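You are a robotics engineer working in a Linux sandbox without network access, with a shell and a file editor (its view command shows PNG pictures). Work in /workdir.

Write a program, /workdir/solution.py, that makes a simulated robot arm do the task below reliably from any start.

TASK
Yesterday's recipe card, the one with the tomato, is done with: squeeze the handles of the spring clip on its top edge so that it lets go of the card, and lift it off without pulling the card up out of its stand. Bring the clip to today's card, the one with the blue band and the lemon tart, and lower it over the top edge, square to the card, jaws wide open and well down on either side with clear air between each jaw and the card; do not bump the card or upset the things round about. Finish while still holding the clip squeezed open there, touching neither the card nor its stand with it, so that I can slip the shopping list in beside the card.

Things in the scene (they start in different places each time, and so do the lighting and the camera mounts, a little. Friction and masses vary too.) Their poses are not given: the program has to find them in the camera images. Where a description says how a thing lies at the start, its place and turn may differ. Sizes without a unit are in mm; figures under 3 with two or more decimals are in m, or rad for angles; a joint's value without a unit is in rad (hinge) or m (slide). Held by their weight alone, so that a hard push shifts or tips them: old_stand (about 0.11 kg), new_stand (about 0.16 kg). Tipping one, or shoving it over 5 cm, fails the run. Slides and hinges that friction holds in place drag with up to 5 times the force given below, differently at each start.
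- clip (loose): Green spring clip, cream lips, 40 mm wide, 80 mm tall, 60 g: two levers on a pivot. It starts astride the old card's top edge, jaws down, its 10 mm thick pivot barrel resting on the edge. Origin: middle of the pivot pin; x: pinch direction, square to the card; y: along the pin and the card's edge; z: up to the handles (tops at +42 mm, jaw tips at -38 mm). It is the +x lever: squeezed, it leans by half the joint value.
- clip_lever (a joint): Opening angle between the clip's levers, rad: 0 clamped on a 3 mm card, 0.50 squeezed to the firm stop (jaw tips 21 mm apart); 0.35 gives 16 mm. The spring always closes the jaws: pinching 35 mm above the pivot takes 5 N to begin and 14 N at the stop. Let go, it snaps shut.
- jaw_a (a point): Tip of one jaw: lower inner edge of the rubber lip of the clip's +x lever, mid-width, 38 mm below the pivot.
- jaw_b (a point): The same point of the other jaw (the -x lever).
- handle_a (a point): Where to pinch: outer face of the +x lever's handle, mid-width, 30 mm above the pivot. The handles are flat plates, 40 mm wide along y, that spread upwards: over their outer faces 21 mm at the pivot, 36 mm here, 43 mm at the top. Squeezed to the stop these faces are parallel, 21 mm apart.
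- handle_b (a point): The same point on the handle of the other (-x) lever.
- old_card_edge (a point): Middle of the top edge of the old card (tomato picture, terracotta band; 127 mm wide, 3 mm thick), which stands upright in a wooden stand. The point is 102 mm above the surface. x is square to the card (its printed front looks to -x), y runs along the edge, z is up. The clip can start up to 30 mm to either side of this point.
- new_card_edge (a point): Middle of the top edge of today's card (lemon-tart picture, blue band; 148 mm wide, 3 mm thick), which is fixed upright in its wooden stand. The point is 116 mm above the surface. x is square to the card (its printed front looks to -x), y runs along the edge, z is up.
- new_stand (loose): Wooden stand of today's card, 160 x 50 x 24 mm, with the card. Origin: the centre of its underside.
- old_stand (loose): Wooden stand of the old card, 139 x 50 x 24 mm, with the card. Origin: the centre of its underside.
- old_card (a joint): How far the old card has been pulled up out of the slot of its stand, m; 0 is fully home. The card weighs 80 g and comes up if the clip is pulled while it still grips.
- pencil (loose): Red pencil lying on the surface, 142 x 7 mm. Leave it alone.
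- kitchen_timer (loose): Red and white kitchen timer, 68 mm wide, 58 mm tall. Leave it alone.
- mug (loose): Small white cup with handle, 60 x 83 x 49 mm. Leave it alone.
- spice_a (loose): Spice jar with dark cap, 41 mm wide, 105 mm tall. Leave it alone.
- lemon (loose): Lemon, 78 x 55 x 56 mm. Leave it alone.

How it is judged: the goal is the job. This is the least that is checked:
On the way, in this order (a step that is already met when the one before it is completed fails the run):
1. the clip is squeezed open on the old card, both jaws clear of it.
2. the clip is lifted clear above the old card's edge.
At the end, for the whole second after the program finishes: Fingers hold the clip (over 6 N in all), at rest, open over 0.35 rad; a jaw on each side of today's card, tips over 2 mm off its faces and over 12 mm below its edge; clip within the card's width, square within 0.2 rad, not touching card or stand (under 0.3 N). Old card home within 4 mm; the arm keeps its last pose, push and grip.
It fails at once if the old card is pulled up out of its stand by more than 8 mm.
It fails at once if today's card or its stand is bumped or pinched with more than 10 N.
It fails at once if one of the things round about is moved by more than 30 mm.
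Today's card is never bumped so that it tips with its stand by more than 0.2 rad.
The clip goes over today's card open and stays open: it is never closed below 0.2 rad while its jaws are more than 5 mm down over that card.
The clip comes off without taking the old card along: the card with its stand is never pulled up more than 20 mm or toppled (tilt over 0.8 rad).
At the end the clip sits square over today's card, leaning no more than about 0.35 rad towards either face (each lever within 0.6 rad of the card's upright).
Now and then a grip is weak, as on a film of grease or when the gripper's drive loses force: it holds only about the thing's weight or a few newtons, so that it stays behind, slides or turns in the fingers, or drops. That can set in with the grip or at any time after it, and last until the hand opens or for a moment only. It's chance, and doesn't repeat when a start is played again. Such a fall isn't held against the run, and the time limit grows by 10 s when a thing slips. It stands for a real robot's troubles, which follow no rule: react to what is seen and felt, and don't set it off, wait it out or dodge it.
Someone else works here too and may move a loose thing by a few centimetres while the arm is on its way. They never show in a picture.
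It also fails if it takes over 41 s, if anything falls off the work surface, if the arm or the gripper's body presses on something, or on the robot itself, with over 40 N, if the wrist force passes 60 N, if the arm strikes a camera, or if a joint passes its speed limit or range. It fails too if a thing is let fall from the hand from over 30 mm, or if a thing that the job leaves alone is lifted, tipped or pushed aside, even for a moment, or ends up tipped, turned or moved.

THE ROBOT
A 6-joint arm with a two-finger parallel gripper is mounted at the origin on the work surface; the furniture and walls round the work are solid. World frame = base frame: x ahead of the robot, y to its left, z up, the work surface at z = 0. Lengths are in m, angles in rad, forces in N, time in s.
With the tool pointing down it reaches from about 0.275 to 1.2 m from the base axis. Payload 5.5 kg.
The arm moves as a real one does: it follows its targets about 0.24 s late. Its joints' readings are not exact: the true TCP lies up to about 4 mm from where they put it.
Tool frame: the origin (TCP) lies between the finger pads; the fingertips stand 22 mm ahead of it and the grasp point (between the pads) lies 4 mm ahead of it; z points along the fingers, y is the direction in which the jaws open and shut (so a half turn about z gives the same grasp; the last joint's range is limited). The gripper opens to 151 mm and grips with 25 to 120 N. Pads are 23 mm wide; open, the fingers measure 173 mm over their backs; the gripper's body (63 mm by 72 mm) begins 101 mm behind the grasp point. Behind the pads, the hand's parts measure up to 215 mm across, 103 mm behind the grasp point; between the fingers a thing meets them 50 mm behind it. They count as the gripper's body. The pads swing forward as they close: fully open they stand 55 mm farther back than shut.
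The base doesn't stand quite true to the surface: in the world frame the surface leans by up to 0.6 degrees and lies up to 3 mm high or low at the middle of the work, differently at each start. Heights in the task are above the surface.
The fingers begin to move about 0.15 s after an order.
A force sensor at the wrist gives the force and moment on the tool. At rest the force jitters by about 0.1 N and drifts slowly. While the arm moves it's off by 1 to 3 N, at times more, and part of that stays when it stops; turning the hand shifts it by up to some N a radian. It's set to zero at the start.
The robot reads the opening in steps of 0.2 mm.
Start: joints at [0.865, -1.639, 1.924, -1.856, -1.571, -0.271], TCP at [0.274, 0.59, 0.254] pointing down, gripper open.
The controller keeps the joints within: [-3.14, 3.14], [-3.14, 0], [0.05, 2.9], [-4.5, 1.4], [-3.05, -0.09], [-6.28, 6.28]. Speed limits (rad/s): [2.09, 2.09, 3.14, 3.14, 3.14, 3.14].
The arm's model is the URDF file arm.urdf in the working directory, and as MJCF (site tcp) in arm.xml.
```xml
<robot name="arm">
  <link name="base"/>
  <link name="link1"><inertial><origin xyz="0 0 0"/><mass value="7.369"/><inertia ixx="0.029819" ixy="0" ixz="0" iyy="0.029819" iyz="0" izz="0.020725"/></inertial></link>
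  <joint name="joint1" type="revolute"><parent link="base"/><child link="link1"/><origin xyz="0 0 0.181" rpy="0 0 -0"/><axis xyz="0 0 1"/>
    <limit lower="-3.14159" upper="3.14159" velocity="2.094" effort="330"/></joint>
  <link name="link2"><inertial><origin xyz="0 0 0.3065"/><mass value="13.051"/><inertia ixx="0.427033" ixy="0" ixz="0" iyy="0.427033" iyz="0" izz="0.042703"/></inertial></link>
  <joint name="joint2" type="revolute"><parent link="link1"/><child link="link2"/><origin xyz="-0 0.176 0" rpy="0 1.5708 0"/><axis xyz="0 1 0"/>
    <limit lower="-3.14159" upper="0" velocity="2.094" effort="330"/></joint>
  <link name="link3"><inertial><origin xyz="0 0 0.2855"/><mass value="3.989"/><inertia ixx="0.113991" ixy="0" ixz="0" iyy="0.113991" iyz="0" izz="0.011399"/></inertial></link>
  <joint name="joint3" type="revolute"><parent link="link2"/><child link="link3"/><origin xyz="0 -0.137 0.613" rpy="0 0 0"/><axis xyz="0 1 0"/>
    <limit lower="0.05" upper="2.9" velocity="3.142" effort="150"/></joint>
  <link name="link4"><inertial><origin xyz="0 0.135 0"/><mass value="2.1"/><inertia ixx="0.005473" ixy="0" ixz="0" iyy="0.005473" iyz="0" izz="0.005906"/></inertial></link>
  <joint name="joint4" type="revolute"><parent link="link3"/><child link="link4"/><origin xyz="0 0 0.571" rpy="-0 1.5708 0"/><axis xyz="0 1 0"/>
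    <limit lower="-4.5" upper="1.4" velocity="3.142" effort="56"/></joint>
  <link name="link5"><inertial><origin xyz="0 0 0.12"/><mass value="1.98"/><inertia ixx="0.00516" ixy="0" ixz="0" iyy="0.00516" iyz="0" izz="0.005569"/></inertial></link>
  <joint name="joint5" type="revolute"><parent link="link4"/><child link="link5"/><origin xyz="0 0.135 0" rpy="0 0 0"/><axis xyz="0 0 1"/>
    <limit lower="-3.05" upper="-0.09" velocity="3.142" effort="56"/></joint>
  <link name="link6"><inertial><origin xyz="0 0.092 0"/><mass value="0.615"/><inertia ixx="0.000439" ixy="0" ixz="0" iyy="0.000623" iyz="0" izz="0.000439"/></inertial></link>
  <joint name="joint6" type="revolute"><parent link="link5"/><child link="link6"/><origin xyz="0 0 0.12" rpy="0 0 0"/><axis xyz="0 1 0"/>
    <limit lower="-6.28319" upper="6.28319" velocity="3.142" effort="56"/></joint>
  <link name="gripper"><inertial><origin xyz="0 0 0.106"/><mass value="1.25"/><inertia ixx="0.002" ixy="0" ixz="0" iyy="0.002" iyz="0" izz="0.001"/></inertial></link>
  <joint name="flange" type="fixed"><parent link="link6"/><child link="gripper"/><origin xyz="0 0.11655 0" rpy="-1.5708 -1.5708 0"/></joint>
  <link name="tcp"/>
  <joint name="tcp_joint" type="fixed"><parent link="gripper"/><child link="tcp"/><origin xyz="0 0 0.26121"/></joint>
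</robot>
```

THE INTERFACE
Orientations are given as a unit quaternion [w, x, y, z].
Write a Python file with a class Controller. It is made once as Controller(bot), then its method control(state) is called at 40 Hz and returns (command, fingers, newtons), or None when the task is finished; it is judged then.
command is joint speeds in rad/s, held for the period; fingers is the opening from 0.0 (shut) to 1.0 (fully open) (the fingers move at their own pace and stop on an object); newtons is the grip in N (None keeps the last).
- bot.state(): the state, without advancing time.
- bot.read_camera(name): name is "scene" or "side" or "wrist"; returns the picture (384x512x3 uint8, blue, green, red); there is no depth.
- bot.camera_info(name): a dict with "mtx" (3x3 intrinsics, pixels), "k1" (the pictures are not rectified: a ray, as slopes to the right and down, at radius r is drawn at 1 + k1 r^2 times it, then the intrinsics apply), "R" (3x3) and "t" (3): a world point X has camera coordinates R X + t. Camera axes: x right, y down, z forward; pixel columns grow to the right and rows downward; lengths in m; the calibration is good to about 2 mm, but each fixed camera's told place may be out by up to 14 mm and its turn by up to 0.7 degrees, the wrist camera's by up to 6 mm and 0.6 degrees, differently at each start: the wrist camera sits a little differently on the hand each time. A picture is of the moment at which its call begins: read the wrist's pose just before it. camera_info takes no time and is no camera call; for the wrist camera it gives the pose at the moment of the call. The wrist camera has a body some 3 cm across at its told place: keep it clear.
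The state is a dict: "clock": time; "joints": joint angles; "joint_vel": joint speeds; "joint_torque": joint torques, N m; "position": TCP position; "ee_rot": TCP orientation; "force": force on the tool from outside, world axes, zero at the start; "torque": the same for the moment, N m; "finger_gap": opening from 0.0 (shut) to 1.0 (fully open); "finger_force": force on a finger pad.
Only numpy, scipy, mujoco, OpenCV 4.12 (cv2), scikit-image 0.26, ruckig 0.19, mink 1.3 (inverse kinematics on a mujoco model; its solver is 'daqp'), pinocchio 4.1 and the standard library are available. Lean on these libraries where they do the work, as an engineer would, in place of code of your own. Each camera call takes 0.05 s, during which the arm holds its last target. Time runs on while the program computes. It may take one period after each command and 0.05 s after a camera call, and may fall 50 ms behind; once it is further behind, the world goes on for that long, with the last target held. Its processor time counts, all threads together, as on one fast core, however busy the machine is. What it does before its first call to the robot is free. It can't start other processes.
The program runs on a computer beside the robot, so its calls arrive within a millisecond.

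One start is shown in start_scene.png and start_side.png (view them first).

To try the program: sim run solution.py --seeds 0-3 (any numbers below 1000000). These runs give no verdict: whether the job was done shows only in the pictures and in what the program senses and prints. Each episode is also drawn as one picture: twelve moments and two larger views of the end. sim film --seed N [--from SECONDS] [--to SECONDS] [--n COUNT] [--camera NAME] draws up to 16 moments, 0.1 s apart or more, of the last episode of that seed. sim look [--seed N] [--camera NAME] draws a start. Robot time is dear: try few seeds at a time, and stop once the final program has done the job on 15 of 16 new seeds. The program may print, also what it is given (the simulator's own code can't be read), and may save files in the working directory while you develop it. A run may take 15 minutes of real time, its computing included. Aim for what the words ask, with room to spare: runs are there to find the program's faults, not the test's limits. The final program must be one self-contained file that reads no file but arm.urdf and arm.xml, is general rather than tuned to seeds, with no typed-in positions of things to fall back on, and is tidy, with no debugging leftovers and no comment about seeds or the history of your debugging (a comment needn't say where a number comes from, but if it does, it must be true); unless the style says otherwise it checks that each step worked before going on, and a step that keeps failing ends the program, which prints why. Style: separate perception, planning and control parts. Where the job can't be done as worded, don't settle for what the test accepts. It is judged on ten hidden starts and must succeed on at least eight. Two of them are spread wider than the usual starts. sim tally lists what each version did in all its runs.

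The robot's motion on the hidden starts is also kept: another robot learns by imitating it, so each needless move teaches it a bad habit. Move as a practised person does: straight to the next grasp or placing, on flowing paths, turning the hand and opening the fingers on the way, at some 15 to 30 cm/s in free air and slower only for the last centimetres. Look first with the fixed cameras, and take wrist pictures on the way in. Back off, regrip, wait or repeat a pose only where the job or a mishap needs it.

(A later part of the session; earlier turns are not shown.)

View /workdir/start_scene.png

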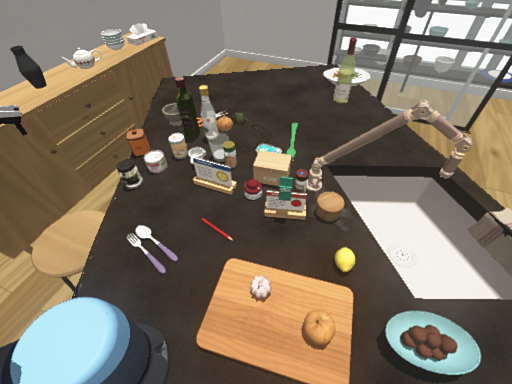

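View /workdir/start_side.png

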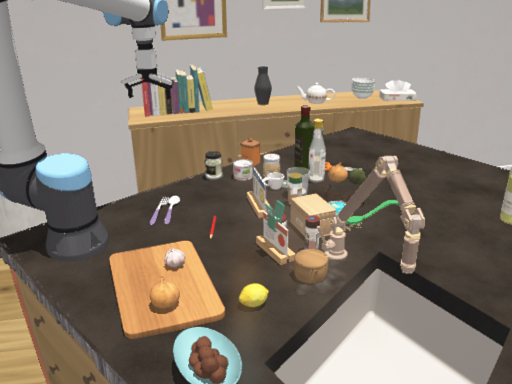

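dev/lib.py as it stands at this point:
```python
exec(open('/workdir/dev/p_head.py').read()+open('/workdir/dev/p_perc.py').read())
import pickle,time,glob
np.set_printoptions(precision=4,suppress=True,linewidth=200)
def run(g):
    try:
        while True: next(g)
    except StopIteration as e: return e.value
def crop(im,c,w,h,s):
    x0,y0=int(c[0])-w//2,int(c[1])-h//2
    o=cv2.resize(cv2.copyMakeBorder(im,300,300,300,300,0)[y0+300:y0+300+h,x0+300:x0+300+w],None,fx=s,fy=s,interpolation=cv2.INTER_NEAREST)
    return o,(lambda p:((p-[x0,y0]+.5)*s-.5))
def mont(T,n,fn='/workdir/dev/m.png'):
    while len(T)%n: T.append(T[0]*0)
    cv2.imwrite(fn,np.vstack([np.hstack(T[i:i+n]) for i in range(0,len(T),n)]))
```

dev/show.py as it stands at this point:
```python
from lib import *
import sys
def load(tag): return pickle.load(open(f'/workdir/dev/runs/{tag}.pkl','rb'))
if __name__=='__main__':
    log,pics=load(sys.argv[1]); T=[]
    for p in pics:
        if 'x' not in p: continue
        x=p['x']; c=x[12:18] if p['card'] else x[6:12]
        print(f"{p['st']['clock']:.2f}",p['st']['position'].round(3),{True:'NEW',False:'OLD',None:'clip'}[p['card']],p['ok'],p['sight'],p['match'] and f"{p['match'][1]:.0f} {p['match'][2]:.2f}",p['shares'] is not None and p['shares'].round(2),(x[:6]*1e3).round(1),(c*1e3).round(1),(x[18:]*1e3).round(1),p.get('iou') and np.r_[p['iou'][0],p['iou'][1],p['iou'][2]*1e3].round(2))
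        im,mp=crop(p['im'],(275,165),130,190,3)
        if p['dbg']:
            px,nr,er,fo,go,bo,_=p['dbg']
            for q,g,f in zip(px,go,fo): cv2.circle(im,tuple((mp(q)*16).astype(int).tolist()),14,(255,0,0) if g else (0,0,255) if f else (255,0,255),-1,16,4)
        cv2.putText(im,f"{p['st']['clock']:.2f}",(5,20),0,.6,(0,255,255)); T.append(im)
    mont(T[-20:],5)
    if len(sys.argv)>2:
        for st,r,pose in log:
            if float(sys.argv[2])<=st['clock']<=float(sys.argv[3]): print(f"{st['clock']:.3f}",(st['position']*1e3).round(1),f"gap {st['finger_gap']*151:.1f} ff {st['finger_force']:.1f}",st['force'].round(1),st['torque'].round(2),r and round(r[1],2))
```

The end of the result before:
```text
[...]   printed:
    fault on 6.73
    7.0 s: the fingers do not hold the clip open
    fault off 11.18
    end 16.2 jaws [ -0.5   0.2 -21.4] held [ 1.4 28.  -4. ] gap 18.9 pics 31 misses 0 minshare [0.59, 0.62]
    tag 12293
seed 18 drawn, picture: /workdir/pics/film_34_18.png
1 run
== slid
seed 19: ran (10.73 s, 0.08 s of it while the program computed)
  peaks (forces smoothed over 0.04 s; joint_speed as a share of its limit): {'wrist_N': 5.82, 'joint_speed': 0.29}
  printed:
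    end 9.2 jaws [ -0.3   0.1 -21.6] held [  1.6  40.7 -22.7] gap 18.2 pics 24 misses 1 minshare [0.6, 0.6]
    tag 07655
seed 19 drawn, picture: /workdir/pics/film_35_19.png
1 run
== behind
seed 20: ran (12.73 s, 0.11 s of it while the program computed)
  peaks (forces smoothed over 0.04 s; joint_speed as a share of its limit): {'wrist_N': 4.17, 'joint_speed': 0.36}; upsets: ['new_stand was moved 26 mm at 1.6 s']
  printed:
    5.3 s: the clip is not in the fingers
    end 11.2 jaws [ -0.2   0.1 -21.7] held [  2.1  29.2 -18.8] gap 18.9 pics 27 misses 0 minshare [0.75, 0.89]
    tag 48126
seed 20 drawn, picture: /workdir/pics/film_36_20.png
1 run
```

```bash
cd /workdir; python - <<'E'
import sys; sys.path.insert(0,'dev')
from lib import *
from show import load
for tag,a,b,k in (('52839',4.9,6.6,2),('12293',9.6,12.8,4)):
    log,_=load(tag)
    for st,r,pose in [l for l in log if a<l[0]['clock']<b][::k]: print(f"{st['clock']:.3f}",(st['position']*1e3).round(1),f"gap {st['finger_gap']*151:.1f} ff {st['finger_force']:.1f}",st['force'].round(1))
    print()
E
cd dev; python show.py 12293 | cut -c1-200 | tail -18; cd ..; sim film --seed 17 --from 4.8 --to 13 --n 16 --camera side
```

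View /workdir/pics/film_34_18.png

View /workdir/dev/m.png

```text
4.925 [442.2 115.3 143.9] gap 18.9 ff 39.9 [ 0.4  0.5 -1.5]
5.025 [442.3 115.3 151. ] gap 18.9 ff 39.9 [ 0.6  0.3 -0.6]
5.075 [442.4 115.3 154.8] gap 18.9 ff 39.9 [ 0.8 -0.1 -0.7]
5.125 [442.4 115.3 159. ] gap 18.9 ff 39.9 [-0.5 -1.3 -1.3]
5.175 [442.4 115.3 164. ] gap 18.9 ff 39.9 [-0.5 -1.1 -0.6]
5.275 [442.6 115.3 174.5] gap 33.3 ff 6.4 [-0.4  0.5  0.5]
5.325 [442.7 115.3 179.2] gap 40.0 ff 4.5 [-0.2  0.6  0.8]
5.375 [443.1 115.2 181.6] gap 40.4 ff 4.6 [0.2 0.2 2. ]
5.425 [443.1 115.2 181.1] gap 40.4 ff 4.6 [0.2 0.4 0.5]
5.475 [442.8 115.2 179.6] gap 40.4 ff 4.6 [-0.1  0.3 -0.1]
5.525 [442.6 115.3 178.2] gap 40.4 ff 4.6 [ 0.2  0.2 -0.6]
5.575 [442.5 115.3 177.1] gap 40.4 ff 4.6 [-0.7  0.  -0.3]
5.625 [442.5 115.3 176.3] gap 40.4 ff 4.6 [-0.2 -0.1 -0.3]
5.675 [442.5 115.3 175.7] gap 40.4 ff 4.6 [-0.2 -0.1 -0.6]
5.775 [442.5 115.3 175. ] gap 40.4 ff 4.6 [-0.2  0.2 -0.5]
5.825 [442.5 115.3 174.8] gap 40.4 ff 4.6 [-0.4  0.4 -0.4]
5.875 [442.7 115.3 174.7] gap 40.4 ff 4.6 [-0.7  0.3 -0.2]
5.925 [443.5 115.4 174.6] gap 40.4 ff 4.6 [-0.9 -0.2 -0.2]
5.975 [445.3 115.4 174.6] gap 40.4 ff 4.6 [-0.5  0.4  0.6]
6.025 [448.4 115.6 174.6] gap 40.4 ff 4.6 [-0.4  0.3  0.5]
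6.075 [452.6 115.7 174.6] gap 40.4 ff 4.6 [-1.4  0.3 -0.1]
6.125 [458.2 116.  174.7] gap 40.4 ff 4.6 [-1.6  0.1  0.1]
6.175 [465.  116.3 174.8] gap 40.4 ff 4.6 [-0.5  0.1 -0.9]
6.225 [473.3 116.5 174.9] gap 40.4 ff 4.6 [-1.  -0.  -0.8]
6.275 [482.8 116.8 175.1] gap 40.4 ff 4.6 [-0.1 -0.7 -0.4]
6.325 [493.4 117.1 175.3] gap 40.4 ff 4.6 [ 0.1 -0.3 -0.1]
6.375 [504.8 117.4 175.4] gap 40.4 ff 4.6 [ 0.1 -0.2 -1.4]
6.425 [516.8 117.7 175.6] gap 40.4 ff 4.6 [ 0.7 -0.9 -0.6]
6.475 [528.9 118.  175.6] gap 40.4 ff 4.6 [0.8 0.  0.2]
6.525 [540.8 118.3 175.7] gap 40.4 ff 4.6 [-0.2 -0.8 -0.2]
6.575 [552.2 118.6 175.6] gap 40.4 ff 4.6 [ 0.8  0.1 -0.7]

9.608 [450.4 170.  107.4] gap 40.4 ff 4.6 [-0.6  0.2 -0.7]
9.708 [450.2 170.   96.8] gap 40.4 ff 4.6 [ 0.2 -1.1 -1.6]
9.808 [449.9 170.   90.6] gap 40.4 ff 4.6 [ 0.1  0.4 -2. ]
9.908 [449.9 170.   88.5] gap 40.4 ff 4.6 [-0.1 -0.4 -0.7]
10.008 [450.  170.   87.7] gap 40.4 ff 4.6 [ 0.4 -0.3 -0.1]
10.108 [450.  170.   86.3] gap 40.4 ff 4.6 [-0.   0.1 -0.5]
10.208 [450.  170.   84.4] gap 40.4 ff 4.6 [-0.  -0.7 -0.6]
10.308 [450.  170.   82.4] gap 40.4 ff 4.6 [-0.4 -0.3 -0.9]
10.408 [450.  170.   80.4] gap 40.4 ff 4.6 [-0.3 -0.5 -0.5]
10.508 [450.  170.   78.4] gap 40.4 ff 4.6 [ 0.3 -0.2 -0.6]
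10.608 [450.  170.   76.4] gap 40.4 ff 4.6 [ 0.1  0.2 -0.7]
10.708 [449.9 170.   74.4] gap 40.4 ff 4.6 [ 0.2 -0.1 -0.8]
10.808 [449.9 170.   72.4] gap 40.4 ff 4.6 [ 0.1 -0.  -0.8]
10.908 [449.9 170.   70.4] gap 40.4 ff 4.6 [ 0.3 -0.4 -0.4]
11.008 [449.9 170.   68.4] gap 40.4 ff 4.6 [ 0.4 -0.9 -1.1]
11.108 [449.9 170.   66.4] gap 40.4 ff 4.6 [ 0.8 -0.6 -0.8]
11.208 [450.1 170.   64.6] gap 40.4 ff 5.3 [-0.5 -0.7  7.7]
11.308 [450.4 170.   63.8] gap 40.4 ff 5.2 [-0.7 -0.5  6. ]
11.408 [450. 170.  64.] gap 51.0 ff 0.0 [-0.5 -0.4  0.2]
11.508 [450.  170.   64.5] gap 52.9 ff 0.0 [-0.2 -0.3  0.1]
11.608 [450.  170.   64.3] gap 52.9 ff 0.0 [ 0.  -0.   0.6]
11.708 [450.  170.   63.3] gap 52.9 ff 0.0 [ 0.1 -0.3  0.1]
11.808 [449.9 170.   62.9] gap 52.9 ff 0.0 [ 0.1 -0.3 -0.2]
11.908 [449.9 170.   62.9] gap 46.7 ff 0.0 [ 0.2 -0.4 -0.1]
12.008 [449.9 170.   62.9] gap 45.0 ff 0.0 [-0.  -0.4  0. ]
12.108 [449.9 170.   63.5] gap 41.9 ff 4.5 [-0.3 -0.2  2.3]
12.208 [450.1 170.   64.9] gap 37.6 ff 6.2 [-0.  -0.4  1.8]
12.308 [450.  170.   66.3] gap 33.0 ff 7.3 [ 0.1 -0.3 -0.7]
12.408 [449.9 170.   67.4] gap 28.7 ff 8.8 [-0.6  0.1 -0.8]
12.508 [449.9 170.   68.5] gap 24.2 ff 10.3 [-0.2 -0.  -0.4]
12.608 [450.  170.   68.9] gap 19.9 ff 18.1 [-0.2  0.1 -0.8]
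12.758 [449.9 170.   69.1] gap 18.9 ff 41.4 [-0.  -0.1 -1. ]

6.41 [ 0.469 -0.105  0.216] clip None 0 None False [ 0.6 -4.3  4.4  0.6 -6.4 -2.2] [ 469.8 -101.5  101.4 -375.2   -1.6   -6.9] [-12.1  -0.    1.5  30.1  -4.7] [  0.79   0.8    1.37  30.59 -33.29]
6.91 [ 0.494 -0.005  0.223] clip None 0 None False [ 0.7 -4.3  4.4  0.8 -6.8 -2.2] [ 469.8 -101.5  101.4 -375.4   -1.5   -6.4] [-12.1  -0.    1.7  29.9  -5.6] [  0.75   0.76   1.51  30.13 -34.68]
7.71 [0.518 0.126 0.223] clip None 0 None False [ 0.7 -4.3  4.4  0.8 -6.8 -2.2] [ 469.8 -101.5  101.4 -375.4   -1.5   -6.4] [-12.1  -0.    1.7  29.9  -5.6] None
12.63 [0.45  0.17  0.069] clip None 0 None False [ 0.7 -4.3  4.4  0.8 -7.  -2.3] [ 469.7 -101.5  101.4 -375.3   -1.4   -6.2] [-12.1  -0.    0.4  31.1  -0.5] [ 0.76  0.79  1.   29.31  0.  ]
12.91 [0.45  0.17  0.072] clip None 0 None False [ 0.7 -4.3  4.4  1.  -6.9 -2.5] [ 469.7 -101.5  101.4 -375.1   -1.3   -6.3] [-12.1  -0.    0.7  30.1  -1.5] [ 0.79  0.79  0.39 29.1  -0.54]
13.18 [0.45  0.17  0.095] clip None 0 None False [ 0.6 -4.2  4.4  1.1 -6.7 -2.6] [ 469.7 -101.5  101.4 -375.    -1.2   -6.5] [-12.1  -0.    0.9  29.7  -2.2] [ 0.79  0.8   0.71 28.13 -1.5 ]
13.46 [0.45  0.17  0.123] clip None 0 None False [ 0.6 -4.2  4.4  1.2 -6.5 -2.6] [ 469.7 -101.5  101.4 -374.8   -1.1   -6.6] [-12.1  -0.    1.   29.3  -2.8] [  0.79   0.8    0.89  29.65 -32.19]
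13.73 [0.45 0.17 0.15] clip None 0 None False [ 0.6 -4.2  4.4  1.2 -6.4 -2.7] [ 469.7 -101.5  101.4 -374.7   -1.1   -6.7] [-12.1  -0.    1.1  29.   -3.2] [ 0.8   0.8   1.01 29.28 -2.83]
14.01 [0.45  0.17  0.178] clip None 0 None False [ 0.5 -4.2  4.4  1.3 -6.2 -2.8] [ 469.7 -101.5  101.4 -374.6   -1.    -6.8] [-12.1  -0.    1.2  28.8  -3.3] [ 0.8   0.8   1.11 29.04 -3.2 ]
14.16 [0.45  0.17  0.193] NEW True 1 113 0.76 [0.98 0.85 0.  ] [ 0.6 -4.2  4.4  1.2 -6.5 -2.9] [571.1 244.2 117.7  67.   -1.2  -6.5] [-12.1  -0.    1.3  28.6  -3.8] [ 0.8   0.8   1.18 28.85 -3.34]
14.53 [0.46  0.177 0.221] NEW True 2 94 0.70 [0.91 0.84 0.  ] [ 0.5 -4.3  4.4  0.6 -6.3 -3. ] [571.  244.4 117.9  67.1  -0.5  -8.3] [-12.1  -0.    1.4  28.5  -4.2] [ 0.8   0.8   1.3  28.63 -3.8 ]
14.81 [0.502 0.2   0.224] NEW True 3 65 0.59 [0.62 0.84 0.  ] [ 0.5 -4.3  4.3  0.7 -6.4 -3. ] [571.3 244.4 117.9  67.1   0.2  -9.1] [-12.1  -0.    1.4  28.4  -4.1] [  0.8    0.81   1.37  28.53 -34.16]
15.08 [0.552 0.227 0.223] NEW True 4 55 0.74 [0.96 0.82 0.  ] [ 0.5 -4.4  4.3  0.5 -6.4 -2.9] [571.  243.9 118.4  69.3   2.5 -10.2] [-12.1  -0.    1.4  28.4  -4.8] [  0.8    0.81   1.41  28.42 -34.06]
15.36 [0.571 0.242 0.212] NEW True 5 46 0.73 [0.9  0.85 0.  ] [ 0.5 -4.4  4.3  0.1 -6.4 -3. ] [570.1 243.5 118.6  70.5   1.3  -9.9] [-12.1  -0.    1.4  28.2  -4.8] [  0.81   0.81   1.39  28.43 -34.83]
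15.51 [0.571 0.243 0.2  ] NEW True 6 45 0.75 [0.96 0.8  0.  ] [ 0.5 -4.5  4.3  0.1 -6.4 -3. ] [570.2 243.2 118.6  70.7  -0.6  -9.3] [-12.1  -0.    1.4  27.9  -4.9] [ 0.81  0.81  1.39 28.22 -4.75]
15.66 [0.57  0.242 0.192] NEW True 7 45 0.76 [0.99 0.8  0.  ] [ 0.6 -4.5  4.3 -0.  -6.6 -3. ] [570.3 242.8 118.5  71.4  -2.   -8.9] [-12.1  -0.    1.4  27.9  -4.8] [  0.81   0.82   1.4   27.89 -34.9 ]
15.93 [0.57  0.242 0.173] NEW True 8 44 0.74 [0.99 0.79 0.  ] [ 0.6 -4.4  4.3  0.1 -6.8 -3. ] [570.4 242.8 118.6  71.1  -3.4  -8.5] [-12.1  -0.    1.4  28.1  -4.5] [ 0.81  0.81  1.41 27.93 -4.8 ]
16.16 [0.57  0.242 0.162] NEW True 9 44 0.75 [1.   0.82 0.  ] [ 0.6 -4.4  4.3  0.2 -6.7 -3. ] [570.5 242.8 118.6  70.9  -4.5  -8.6] [-12.1  -0.    1.4  28.   -4. ] [  0.81   0.81   1.39  28.06 -34.53]
picture: /workdir/pics/part_1_17.png
```

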